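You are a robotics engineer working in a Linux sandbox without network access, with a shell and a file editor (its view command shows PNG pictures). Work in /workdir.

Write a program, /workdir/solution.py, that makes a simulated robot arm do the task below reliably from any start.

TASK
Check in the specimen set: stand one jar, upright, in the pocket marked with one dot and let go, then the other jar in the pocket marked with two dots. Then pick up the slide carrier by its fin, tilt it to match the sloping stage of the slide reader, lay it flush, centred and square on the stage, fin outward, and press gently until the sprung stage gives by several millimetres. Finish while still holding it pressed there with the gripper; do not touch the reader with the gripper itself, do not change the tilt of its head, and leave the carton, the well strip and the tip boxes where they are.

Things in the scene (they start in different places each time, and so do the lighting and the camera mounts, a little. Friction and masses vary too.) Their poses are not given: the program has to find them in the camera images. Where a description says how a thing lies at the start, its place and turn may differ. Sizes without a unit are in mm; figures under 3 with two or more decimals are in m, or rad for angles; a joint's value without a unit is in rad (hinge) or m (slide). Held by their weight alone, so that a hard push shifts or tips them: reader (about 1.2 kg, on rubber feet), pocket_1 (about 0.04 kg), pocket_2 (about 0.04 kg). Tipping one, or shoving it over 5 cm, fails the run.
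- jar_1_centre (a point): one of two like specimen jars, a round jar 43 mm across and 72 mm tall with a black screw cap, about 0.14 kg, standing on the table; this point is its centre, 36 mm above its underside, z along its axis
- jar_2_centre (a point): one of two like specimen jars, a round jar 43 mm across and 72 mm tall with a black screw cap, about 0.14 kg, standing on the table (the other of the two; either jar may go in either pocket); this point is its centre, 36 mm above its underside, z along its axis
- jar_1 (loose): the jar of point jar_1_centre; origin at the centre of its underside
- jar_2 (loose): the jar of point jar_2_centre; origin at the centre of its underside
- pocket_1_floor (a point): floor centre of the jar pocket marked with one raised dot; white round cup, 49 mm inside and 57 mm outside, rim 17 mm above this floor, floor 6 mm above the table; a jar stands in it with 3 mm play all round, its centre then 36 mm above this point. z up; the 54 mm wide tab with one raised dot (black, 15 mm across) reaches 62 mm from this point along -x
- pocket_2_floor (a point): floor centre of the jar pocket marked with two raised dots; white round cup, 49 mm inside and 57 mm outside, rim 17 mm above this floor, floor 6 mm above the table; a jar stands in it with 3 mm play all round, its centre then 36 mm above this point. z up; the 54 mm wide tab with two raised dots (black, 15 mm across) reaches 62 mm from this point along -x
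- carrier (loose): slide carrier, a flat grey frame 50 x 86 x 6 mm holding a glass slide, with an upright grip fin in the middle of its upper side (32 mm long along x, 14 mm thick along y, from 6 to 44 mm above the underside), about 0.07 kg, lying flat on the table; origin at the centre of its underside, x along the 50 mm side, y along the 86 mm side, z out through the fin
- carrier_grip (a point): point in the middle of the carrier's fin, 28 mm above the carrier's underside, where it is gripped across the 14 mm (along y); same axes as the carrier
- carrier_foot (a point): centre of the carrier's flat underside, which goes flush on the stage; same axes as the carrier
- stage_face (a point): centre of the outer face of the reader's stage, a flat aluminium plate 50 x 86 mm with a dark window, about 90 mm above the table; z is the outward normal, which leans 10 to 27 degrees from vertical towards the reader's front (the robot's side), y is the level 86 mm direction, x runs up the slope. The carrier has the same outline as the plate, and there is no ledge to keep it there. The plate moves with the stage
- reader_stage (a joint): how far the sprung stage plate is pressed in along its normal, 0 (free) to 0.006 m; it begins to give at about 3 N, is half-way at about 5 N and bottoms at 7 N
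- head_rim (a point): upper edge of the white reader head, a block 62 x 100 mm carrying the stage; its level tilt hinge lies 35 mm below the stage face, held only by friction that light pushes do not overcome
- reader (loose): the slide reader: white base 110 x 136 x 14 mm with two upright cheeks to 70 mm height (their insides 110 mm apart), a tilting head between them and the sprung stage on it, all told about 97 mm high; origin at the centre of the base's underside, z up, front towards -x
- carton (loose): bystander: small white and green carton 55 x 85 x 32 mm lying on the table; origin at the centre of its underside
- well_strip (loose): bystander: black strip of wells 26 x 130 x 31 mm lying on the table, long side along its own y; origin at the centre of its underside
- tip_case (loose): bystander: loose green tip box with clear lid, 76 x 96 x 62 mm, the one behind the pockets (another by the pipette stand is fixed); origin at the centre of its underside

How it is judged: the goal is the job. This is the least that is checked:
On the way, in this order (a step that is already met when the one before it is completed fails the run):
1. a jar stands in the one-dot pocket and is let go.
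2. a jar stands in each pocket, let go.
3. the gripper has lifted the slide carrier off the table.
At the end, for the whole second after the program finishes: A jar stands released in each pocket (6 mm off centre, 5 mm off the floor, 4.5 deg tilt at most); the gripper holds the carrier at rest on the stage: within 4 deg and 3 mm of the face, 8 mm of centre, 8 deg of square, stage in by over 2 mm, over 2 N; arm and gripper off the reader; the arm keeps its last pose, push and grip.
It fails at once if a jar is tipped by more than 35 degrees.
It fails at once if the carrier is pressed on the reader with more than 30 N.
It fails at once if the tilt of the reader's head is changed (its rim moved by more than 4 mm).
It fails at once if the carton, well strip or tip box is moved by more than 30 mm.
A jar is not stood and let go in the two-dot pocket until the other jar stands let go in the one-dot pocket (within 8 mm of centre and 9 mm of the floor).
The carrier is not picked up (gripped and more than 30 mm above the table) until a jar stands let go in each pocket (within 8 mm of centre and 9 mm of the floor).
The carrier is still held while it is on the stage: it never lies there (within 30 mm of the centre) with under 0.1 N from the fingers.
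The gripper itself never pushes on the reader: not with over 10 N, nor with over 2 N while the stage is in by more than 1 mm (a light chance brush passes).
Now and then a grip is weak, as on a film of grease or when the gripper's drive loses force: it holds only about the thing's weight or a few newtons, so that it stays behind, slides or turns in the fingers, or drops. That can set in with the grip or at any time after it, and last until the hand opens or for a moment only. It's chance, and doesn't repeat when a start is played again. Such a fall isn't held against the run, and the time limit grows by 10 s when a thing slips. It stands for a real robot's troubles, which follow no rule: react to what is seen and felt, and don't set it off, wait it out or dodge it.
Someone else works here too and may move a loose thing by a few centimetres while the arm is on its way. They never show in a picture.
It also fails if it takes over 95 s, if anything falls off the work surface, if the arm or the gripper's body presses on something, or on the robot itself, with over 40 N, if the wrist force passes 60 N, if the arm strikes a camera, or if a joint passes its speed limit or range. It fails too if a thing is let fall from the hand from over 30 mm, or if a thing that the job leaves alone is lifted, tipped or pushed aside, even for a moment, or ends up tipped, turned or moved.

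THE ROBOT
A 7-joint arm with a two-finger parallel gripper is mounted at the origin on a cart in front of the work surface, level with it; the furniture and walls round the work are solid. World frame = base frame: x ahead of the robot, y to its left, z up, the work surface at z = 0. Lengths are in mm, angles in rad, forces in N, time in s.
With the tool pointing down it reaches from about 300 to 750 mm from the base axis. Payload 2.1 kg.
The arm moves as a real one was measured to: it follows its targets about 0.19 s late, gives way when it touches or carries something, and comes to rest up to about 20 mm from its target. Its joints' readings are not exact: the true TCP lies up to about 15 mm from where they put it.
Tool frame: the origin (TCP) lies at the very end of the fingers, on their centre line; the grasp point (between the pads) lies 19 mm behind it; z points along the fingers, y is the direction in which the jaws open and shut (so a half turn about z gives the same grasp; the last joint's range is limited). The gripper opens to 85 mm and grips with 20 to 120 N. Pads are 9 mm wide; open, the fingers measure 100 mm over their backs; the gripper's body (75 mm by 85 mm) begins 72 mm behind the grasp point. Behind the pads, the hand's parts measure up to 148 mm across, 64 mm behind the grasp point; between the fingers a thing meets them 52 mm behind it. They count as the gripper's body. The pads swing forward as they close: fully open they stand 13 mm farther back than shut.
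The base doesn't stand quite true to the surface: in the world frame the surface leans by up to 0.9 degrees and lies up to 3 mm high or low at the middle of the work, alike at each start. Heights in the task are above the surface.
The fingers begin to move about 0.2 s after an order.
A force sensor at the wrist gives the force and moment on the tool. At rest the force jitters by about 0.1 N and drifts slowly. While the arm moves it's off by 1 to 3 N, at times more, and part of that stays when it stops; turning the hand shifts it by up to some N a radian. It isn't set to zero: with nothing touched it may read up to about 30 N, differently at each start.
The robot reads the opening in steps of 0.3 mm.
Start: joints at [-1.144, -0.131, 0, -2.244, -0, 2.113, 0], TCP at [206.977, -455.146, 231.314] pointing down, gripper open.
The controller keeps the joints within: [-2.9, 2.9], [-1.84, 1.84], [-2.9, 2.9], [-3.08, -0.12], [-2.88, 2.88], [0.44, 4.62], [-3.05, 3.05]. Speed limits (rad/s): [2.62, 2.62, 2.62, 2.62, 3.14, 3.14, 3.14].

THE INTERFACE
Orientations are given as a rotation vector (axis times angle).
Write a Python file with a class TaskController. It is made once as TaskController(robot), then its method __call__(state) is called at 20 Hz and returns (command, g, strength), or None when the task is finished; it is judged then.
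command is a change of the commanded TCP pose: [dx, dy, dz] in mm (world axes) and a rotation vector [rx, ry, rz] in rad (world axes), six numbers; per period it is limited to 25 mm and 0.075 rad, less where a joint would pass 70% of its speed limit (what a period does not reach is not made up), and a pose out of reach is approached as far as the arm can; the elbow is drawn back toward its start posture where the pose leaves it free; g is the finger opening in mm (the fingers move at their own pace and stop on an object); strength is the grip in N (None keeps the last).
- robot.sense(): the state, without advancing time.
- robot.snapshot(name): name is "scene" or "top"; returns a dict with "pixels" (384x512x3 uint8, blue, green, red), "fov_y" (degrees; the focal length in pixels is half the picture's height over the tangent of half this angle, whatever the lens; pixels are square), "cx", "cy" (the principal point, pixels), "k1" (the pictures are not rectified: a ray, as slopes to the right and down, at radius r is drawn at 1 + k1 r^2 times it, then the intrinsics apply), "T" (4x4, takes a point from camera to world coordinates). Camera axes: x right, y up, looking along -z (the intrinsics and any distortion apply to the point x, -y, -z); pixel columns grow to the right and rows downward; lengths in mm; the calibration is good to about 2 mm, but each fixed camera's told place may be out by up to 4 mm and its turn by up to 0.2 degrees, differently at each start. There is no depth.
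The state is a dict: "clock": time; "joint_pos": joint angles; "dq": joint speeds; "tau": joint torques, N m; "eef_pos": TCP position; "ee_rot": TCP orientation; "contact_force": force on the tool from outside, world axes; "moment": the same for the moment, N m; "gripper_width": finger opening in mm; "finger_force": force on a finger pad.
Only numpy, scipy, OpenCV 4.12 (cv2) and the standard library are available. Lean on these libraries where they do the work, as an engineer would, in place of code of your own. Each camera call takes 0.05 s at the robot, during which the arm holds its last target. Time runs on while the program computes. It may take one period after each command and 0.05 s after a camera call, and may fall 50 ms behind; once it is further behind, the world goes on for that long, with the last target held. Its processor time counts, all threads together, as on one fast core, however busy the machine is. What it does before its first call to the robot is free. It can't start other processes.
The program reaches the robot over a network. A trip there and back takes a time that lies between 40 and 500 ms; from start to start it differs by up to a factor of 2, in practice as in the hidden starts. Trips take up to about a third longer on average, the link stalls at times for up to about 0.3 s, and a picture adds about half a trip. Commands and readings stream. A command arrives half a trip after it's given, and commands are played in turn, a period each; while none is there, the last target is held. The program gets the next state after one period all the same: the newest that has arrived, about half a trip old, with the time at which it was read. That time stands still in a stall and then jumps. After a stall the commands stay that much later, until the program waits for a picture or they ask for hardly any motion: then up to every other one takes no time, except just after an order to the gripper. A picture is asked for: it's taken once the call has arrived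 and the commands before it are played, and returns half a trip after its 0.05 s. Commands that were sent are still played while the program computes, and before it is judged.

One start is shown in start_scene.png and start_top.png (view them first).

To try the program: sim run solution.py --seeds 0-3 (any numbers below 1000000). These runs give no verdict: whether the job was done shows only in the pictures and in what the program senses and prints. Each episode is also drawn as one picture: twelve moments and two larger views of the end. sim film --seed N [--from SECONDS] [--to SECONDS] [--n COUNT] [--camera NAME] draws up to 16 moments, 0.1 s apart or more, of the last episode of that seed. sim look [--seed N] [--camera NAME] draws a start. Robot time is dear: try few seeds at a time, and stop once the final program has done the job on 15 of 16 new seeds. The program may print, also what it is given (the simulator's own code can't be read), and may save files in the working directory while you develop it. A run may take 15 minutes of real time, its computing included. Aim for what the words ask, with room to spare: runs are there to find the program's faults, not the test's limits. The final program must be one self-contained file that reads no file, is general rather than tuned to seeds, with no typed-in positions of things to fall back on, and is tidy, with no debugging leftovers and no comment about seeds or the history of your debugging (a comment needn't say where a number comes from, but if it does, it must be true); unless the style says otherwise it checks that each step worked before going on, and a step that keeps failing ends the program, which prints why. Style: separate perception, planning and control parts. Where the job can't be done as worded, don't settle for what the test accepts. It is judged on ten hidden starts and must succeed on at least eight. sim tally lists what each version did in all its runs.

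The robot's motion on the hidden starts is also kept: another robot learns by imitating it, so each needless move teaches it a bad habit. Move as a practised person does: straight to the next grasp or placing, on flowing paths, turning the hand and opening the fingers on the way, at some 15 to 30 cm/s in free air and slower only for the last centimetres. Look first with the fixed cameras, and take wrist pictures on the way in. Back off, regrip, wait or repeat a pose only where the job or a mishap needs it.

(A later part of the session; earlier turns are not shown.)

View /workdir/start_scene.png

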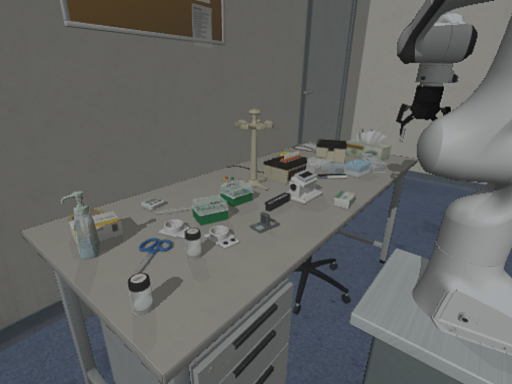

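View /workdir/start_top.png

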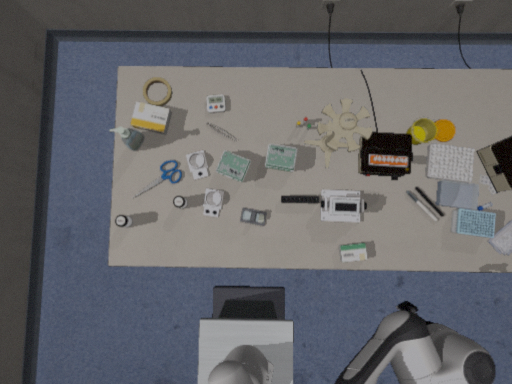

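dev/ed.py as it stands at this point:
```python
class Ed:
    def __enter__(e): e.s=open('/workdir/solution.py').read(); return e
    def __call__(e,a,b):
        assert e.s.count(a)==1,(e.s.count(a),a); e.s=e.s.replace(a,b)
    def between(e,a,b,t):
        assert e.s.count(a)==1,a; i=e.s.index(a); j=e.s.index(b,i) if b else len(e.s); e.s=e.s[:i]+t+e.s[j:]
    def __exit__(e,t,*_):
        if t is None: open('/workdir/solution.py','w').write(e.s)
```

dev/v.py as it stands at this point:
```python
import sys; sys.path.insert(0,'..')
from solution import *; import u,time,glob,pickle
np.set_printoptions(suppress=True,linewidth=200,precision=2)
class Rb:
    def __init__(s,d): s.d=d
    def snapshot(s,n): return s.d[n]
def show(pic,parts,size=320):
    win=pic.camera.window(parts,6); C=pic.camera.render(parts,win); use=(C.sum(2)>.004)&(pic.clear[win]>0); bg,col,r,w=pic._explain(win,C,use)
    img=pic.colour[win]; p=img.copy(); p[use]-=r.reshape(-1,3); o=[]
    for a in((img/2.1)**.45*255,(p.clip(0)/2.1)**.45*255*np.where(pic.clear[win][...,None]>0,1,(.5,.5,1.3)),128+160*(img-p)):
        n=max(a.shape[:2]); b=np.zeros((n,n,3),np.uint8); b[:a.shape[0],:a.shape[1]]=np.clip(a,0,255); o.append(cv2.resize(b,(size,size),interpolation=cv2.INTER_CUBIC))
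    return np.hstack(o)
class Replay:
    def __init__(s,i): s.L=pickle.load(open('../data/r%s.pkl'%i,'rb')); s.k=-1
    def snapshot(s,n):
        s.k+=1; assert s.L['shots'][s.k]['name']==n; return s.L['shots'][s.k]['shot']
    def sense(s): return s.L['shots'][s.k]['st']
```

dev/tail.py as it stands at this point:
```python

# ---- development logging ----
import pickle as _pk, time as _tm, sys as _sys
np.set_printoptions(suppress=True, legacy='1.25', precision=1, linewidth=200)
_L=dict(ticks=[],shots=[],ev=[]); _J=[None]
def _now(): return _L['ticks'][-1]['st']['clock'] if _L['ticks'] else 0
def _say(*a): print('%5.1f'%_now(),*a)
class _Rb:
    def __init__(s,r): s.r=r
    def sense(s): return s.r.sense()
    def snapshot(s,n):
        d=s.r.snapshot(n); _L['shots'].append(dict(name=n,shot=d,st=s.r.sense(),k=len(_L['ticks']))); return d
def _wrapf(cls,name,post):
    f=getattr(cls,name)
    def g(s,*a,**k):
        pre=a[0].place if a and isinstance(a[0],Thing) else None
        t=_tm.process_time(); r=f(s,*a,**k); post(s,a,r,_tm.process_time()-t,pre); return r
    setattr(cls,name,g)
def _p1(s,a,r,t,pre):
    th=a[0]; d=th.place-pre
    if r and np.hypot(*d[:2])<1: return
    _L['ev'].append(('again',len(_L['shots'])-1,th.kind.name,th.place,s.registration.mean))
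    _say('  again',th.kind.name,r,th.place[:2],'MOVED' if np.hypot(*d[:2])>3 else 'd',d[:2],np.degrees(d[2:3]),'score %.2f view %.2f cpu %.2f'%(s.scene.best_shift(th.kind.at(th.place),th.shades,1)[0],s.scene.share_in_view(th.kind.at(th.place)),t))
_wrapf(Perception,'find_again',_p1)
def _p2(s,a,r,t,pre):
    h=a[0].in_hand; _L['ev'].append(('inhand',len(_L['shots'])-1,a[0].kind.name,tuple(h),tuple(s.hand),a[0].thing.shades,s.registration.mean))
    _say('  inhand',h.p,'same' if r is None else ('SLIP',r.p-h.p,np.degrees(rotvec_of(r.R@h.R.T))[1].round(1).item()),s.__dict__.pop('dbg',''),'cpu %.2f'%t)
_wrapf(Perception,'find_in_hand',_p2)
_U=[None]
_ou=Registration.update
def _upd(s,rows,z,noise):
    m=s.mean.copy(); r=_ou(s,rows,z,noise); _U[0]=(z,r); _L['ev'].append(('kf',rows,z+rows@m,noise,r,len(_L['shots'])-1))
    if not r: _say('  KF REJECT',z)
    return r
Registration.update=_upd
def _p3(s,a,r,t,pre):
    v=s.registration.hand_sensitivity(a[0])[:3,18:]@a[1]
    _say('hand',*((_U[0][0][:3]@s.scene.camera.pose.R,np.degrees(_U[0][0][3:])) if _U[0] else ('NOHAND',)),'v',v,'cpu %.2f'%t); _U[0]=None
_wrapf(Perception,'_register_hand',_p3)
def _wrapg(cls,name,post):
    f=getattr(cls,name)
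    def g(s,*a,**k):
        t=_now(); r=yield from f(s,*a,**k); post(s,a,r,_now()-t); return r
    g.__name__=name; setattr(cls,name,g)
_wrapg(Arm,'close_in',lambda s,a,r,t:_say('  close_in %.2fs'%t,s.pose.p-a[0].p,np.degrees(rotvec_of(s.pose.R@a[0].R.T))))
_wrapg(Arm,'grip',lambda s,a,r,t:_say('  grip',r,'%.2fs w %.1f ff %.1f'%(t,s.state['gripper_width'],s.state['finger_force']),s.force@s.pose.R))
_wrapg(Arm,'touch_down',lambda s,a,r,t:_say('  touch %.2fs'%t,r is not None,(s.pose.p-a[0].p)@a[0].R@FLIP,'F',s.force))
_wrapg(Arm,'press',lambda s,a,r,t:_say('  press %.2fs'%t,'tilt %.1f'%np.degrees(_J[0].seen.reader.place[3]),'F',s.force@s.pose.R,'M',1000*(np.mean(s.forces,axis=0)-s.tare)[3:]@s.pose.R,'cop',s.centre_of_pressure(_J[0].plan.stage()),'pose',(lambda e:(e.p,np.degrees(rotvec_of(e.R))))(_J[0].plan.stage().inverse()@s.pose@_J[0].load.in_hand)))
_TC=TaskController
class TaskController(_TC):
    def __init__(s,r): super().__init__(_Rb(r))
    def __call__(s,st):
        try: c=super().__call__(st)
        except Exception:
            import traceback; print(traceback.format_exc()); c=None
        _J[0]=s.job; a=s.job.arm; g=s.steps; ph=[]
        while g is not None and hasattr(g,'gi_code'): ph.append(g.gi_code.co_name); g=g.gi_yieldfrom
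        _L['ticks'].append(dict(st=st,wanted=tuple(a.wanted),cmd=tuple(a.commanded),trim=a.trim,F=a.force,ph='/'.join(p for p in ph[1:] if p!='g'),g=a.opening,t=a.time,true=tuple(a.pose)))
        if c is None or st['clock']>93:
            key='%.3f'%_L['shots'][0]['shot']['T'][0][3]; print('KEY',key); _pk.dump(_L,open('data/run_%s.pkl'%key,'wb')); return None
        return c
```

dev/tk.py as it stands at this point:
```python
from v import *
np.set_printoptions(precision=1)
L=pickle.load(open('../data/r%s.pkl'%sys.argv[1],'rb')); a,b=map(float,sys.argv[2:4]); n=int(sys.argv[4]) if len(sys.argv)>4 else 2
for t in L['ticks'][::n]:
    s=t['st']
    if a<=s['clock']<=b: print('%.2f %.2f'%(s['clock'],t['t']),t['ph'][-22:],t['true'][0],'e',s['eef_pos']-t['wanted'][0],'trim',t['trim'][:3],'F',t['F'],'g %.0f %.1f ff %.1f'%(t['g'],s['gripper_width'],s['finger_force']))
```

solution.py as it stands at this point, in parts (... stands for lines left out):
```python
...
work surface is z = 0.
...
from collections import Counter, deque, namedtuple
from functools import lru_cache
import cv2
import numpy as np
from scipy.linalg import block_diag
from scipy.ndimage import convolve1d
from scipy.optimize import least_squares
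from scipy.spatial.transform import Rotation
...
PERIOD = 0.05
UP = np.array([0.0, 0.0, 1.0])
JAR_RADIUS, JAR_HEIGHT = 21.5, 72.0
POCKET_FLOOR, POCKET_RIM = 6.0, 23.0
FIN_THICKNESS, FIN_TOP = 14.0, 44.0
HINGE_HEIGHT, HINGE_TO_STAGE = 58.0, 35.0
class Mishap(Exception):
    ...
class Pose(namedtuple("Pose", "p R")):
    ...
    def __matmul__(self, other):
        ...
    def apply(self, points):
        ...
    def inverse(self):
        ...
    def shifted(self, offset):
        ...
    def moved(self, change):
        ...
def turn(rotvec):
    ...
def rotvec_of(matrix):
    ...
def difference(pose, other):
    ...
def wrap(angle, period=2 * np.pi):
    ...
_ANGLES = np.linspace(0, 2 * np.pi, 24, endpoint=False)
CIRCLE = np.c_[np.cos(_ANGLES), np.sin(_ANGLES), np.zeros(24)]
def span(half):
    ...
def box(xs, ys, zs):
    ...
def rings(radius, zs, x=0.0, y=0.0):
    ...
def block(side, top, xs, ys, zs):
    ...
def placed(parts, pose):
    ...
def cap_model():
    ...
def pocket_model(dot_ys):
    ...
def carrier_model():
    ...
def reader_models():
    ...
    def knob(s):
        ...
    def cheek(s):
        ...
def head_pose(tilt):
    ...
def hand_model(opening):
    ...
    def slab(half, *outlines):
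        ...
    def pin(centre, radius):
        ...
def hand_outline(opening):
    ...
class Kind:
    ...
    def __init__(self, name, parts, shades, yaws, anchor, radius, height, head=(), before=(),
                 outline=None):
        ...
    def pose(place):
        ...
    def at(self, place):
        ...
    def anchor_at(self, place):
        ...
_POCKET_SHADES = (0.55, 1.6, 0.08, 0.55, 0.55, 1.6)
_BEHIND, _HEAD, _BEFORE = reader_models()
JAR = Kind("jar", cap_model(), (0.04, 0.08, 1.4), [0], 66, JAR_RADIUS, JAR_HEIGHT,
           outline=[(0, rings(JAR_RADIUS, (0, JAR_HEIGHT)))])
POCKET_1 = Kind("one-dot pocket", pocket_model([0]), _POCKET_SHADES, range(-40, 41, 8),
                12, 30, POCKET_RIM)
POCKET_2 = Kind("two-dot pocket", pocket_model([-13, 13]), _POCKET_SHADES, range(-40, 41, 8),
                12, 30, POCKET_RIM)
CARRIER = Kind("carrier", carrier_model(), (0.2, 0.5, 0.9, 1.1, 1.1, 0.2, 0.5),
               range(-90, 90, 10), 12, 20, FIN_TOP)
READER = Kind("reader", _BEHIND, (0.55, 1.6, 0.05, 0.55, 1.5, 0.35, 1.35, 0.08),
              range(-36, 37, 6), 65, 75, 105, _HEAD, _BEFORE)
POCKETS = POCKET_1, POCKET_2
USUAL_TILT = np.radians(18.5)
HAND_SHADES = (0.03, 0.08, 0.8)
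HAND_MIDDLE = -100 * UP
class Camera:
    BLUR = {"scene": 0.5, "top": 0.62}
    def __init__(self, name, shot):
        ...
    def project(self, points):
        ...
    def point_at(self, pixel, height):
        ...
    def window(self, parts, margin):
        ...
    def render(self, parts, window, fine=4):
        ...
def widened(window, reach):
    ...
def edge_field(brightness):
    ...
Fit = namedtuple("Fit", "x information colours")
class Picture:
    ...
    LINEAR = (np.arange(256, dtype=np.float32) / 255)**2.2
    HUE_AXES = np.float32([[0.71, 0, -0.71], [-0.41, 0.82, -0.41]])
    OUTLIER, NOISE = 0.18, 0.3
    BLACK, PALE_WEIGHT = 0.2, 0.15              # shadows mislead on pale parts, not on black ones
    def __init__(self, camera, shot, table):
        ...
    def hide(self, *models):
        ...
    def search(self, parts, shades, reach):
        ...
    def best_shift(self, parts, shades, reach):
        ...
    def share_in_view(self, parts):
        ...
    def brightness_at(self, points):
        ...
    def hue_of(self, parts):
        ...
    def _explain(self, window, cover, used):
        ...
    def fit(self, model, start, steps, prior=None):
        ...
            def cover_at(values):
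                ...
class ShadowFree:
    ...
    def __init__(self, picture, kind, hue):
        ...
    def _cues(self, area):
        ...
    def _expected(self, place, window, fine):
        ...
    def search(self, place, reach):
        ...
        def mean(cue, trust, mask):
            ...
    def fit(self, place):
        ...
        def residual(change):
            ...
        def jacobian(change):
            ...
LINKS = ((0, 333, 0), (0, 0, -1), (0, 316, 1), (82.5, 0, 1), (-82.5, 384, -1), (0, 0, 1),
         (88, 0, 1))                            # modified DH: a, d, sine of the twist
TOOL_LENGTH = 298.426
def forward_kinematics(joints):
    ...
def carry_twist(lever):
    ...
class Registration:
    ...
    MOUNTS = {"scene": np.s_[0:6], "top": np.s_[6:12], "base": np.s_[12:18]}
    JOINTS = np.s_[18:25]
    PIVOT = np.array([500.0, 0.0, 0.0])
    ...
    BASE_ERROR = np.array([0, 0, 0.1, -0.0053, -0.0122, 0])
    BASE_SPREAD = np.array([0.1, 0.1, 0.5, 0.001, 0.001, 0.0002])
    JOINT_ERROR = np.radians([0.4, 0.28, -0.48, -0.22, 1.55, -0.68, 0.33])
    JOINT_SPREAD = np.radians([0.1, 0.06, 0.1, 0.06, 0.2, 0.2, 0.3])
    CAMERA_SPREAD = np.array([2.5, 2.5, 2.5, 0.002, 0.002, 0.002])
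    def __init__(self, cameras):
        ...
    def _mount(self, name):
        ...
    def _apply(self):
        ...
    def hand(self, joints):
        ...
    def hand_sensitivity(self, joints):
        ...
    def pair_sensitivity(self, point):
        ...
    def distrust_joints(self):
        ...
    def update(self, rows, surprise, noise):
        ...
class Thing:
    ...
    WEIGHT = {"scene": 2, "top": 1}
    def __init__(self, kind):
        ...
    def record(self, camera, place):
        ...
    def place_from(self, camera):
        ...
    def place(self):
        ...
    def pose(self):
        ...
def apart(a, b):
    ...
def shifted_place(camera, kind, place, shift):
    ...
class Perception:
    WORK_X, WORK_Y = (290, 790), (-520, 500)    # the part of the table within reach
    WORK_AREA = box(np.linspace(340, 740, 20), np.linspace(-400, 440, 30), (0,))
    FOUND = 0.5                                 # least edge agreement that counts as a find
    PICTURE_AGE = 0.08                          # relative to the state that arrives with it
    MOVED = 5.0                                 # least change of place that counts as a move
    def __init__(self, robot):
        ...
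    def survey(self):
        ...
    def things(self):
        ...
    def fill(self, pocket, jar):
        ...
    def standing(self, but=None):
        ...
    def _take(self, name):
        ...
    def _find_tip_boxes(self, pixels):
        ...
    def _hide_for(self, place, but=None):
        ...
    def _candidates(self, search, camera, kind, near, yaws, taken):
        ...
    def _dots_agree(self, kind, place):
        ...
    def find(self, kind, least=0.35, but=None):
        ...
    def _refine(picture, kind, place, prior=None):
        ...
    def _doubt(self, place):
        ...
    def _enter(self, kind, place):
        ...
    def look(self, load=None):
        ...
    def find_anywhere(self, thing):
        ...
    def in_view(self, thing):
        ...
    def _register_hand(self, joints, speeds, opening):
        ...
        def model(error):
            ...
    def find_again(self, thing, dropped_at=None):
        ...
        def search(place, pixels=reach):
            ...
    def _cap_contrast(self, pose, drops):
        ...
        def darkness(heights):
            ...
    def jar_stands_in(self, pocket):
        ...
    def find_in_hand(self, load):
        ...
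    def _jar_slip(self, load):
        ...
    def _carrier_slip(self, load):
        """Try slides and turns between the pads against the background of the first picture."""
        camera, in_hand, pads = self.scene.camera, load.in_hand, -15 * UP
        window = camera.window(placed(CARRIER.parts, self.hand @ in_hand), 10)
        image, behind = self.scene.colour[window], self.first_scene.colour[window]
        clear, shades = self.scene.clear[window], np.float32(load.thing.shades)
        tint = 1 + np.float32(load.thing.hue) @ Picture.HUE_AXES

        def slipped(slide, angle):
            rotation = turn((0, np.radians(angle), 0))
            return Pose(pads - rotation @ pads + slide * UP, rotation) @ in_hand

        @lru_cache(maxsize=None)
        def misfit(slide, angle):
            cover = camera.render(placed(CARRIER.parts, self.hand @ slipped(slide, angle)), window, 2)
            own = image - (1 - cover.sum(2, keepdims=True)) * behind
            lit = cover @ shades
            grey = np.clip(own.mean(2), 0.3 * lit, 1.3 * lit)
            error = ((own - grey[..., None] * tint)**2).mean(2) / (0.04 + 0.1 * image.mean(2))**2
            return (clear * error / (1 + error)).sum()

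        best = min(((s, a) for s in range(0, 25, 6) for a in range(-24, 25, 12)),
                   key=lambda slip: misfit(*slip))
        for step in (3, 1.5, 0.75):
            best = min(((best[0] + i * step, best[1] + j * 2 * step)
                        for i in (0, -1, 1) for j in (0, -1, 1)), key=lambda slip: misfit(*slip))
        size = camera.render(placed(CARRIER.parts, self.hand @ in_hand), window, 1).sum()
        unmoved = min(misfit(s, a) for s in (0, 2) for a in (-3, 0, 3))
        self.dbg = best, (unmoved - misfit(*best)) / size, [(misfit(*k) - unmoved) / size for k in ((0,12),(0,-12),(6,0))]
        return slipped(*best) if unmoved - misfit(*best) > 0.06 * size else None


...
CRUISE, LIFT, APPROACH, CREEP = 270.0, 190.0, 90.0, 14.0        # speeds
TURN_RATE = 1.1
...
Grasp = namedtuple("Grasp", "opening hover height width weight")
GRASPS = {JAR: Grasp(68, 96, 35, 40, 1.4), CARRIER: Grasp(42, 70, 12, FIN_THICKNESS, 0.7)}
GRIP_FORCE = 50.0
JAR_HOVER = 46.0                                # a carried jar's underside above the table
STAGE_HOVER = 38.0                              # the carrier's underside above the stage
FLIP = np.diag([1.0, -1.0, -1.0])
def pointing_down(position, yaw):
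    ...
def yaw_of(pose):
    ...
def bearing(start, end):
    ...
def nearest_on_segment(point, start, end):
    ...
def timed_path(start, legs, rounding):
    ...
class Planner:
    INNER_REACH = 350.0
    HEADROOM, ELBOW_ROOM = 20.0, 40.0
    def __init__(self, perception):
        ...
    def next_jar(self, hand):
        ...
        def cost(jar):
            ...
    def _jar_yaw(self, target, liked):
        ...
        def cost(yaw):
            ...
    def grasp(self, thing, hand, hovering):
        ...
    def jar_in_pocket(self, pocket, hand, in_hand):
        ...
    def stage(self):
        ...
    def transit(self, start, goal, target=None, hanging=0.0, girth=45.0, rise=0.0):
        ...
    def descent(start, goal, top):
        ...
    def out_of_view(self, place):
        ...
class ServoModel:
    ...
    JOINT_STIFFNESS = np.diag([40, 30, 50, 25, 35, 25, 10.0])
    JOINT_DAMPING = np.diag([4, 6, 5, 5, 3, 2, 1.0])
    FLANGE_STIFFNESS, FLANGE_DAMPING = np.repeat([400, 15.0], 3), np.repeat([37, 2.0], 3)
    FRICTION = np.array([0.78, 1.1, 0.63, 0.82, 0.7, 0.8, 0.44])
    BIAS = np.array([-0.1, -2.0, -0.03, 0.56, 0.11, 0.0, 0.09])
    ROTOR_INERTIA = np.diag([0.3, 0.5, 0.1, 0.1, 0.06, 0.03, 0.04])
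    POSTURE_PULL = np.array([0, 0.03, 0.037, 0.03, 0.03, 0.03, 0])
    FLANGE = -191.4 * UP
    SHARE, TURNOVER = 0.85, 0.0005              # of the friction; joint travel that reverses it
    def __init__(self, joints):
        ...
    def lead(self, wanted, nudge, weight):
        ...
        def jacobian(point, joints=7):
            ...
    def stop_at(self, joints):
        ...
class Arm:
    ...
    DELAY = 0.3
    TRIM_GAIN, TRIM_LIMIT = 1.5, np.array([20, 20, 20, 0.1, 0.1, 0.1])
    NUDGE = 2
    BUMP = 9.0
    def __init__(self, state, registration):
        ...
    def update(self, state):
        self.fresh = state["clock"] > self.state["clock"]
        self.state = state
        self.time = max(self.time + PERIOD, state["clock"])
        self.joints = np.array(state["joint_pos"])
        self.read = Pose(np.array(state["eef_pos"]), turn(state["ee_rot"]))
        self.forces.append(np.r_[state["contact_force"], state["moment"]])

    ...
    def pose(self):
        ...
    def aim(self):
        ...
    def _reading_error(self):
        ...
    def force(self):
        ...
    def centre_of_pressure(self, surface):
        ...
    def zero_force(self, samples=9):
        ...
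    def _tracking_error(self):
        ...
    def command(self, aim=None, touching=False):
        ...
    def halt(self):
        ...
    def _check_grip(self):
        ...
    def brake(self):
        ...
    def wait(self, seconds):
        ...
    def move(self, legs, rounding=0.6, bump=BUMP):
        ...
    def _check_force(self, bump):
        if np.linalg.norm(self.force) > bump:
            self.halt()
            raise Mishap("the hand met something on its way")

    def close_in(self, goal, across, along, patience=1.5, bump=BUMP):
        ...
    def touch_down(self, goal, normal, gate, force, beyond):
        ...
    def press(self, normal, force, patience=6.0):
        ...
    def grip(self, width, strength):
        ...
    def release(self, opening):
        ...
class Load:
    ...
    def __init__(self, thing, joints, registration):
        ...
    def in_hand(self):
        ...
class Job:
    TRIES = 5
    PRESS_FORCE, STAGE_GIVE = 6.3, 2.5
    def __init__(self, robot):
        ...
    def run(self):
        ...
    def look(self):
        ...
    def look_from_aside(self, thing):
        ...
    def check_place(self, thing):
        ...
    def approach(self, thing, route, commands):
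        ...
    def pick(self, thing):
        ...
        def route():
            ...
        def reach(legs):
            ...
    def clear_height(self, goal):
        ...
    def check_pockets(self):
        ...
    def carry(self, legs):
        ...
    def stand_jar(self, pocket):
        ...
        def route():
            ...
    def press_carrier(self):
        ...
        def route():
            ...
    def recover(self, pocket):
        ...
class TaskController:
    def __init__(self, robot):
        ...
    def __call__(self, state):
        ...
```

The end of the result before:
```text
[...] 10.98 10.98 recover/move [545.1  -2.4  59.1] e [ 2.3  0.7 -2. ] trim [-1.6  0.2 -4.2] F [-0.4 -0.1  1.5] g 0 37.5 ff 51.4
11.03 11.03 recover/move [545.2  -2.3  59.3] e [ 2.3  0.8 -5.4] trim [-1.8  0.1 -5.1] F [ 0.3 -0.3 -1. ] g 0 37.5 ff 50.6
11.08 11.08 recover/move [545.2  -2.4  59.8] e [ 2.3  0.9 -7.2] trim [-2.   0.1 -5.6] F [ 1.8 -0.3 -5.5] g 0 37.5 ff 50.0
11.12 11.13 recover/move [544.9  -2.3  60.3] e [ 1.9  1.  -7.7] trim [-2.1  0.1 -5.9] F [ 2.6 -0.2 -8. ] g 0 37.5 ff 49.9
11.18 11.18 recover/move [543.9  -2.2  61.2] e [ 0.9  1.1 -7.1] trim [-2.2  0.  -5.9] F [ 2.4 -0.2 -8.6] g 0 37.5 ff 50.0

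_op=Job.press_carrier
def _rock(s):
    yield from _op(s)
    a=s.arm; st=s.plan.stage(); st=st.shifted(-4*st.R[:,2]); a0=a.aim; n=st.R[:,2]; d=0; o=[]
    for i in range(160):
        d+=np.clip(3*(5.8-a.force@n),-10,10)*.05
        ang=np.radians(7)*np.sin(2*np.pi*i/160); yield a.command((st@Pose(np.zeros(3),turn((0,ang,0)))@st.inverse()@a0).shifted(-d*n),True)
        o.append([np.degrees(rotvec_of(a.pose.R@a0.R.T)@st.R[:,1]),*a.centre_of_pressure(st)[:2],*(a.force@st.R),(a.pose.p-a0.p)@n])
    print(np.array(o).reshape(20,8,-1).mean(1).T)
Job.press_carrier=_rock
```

```bash
cd /workdir/dev; export OMP_NUM_THREADS=1 OPENBLAS_NUM_THREADS=1
python tk.py 5 13.2 13.5 2; grep -o "upsets.*" all.log | sort | uniq -c
python - <<'E'
from ed import Ed
with Ed() as r:
    r('''        self.dbg = best, (unmoved - misfit(*best)) / size, [(misfit(*k) - unmoved) / size for k in ((0,12),(0,-12),(6,0))]\n''','')
    r('''        if np.linalg.norm(self.force) > bump:
''','''        lasting = np.median(list(self.forces)[-3:], axis=0) - self.tare
        if np.linalg.norm(lasting[:3]) > bump:
''')
    r('''        self.forces.append(np.r_[state["contact_force"], state["moment"]])
''','''        if self.fresh or not self.forces:
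            self.forces.append(np.r_[state["contact_force"], state["moment"]])
''')
s=open('tail.py').read()
s=s.replace("            key='%.3f'","            _L['end']={n:s.robot.r.snapshot(n) for n in('top','scene')}; _L['places']=[p.place for p in s.job.seen.pockets]; _L['mean']=s.job.seen.registration.mean\n            key='%.3f'")
open('tail.py','w').write(s)
E
python - <<'E'
from v import *
np.set_printoptions(precision=1)
for i in range(12):
    L=pickle.load(open('../data/r%s.pkl'%i,'rb')); o=[]; last=None
    for t in L['ticks']:
        s=t['st']; w=round(s['gripper_width'],1) if s['finger_force']>20 else None
        if w!=last: o.append('|' if w is None else '%.1f@%.1f'%(w,s['clock']))
        last=w
    print(i,*o[:30])
E
sim tally | tail -30
```

```text
13.23 13.23 stand_jar/touch_down [544.2  -1.2  48.1] e [ 0.  -0.5  7.1] trim [-0.4 -0.2 -2.7] F [-0.2 -0.1 -0.3] g 0 37.5 ff 50.0
13.33 13.33 stand_jar/touch_down [544.3  -1.1  43.9] e [ 0.1 -0.3  4.3] trim [-0.4 -0.2 -2.7] F [ 0.1  0.2 -0.2] g 0 37.5 ff 50.0
13.43 13.43 stand_jar/release [545.2  -1.1  43.4] e [ 0.9 -0.3  4.5] trim [-0.5 -0.2 -2.7] F [-0.7 -0.1  2.7] g 68 37.5 ff 50.3
      1 upsets: ['jar_1 was moved 16 mm at 4.4 s']
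      1 upsets: ['jar_1 was moved 16 mm at 4.5 s']
      3 upsets: ['jar_1 was moved 19 mm at 3.8 s']
      1 upsets: ['jar_1 was moved 22 mm at 4.4 s']
      1 upsets: ['jar_1 was moved 22 mm at 4.5 s']
      1 upsets: ['jar_1 was moved 25 mm at 3.6 s']
0 39.2@6.5 40.6@10.7 | 38.9@14.9 40.6@19.7 | 12.3@23.7
1 38.5@6.9 | 38.9@15.6 | 12.3@22.8
2 38.5@6.5 | 38.9@14.8 39.9@15.3 38.5@15.4 | 12.3@22.2
3 38.5@6.6 | 38.9@14.0 38.5@14.1 | 12.3@22.7
4 38.5@6.1 | 38.9@12.9 | 12.3@20.9
5 38.5@6.6 37.5@6.8 | 38.9@17.8 38.5@17.9 | 35.8@20.5 37.2@21.2 | 12.3@25.2
6 38.9@7.1 | 38.9@16.5 | 12.3@26.0
7 38.5@6.1 39.2@8.0 | 39.2@13.6 | 12.3@21.8
8 39.9@7.0 38.9@7.0 | 38.5@14.9 37.9@15.8 | 12.6@23.2 12.3@23.3
9 38.5@7.1 39.2@11.4 | 39.2@15.0 39.6@20.0 | 12.3@24.1
10 38.9@7.0 | 38.9@15.0 | 12.3@23.2
11 38.9@6.3 | 39.9@13.9 39.2@13.9 | 12.3@22.8
version 1, dev/grab.py: 44 runs, on seeds 0-43; peak wrist force 0 N, highest fall 0 mm, largest shift of a thing to be left alone 0 mm
version 2, dev/probe.py: 2 runs, on seeds 0-1; peak wrist force 1 N, highest fall 0 mm, largest shift of a thing to be left alone 0 mm
version 3, dev/logged.py: 3 runs, on seeds 0-2; peak wrist force 10 N, highest fall 0 mm, largest shift of a thing to be left alone 0 mm
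version 4, dev/logged.py: 4 runs, on seeds 0-3; peak wrist force 10 N, highest fall 0 mm, largest shift of a thing to be left alone 0 mm
version 5, dev/logged.py: 3 runs, on seeds 1-2,11; peak wrist force 8 N, highest fall 0 mm, largest shift of a thing to be left alone 0 mm
version 6, dev/logged.py: 1 runs, on seeds 11; peak wrist force 2 N, highest fall 0 mm, largest shift of a thing to be left alone 0 mm
version 7, dev/logged.py: 6 runs, on seeds 4-9; peak wrist force 2 N, highest fall 0 mm, largest shift of a thing to be left alone 0 mm
version 8, dev/logged.py: 1 runs, on seeds 11; peak wrist force 8 N, highest fall 0 mm, largest shift of a thing to be left alone 0 mm
version 9, dev/logged.py: 7 runs, on seeds 4-10; peak wrist force 9 N, highest fall 0 mm, largest shift of a thing to be left alone 0 mm
The program as it stands hasn't run.
```

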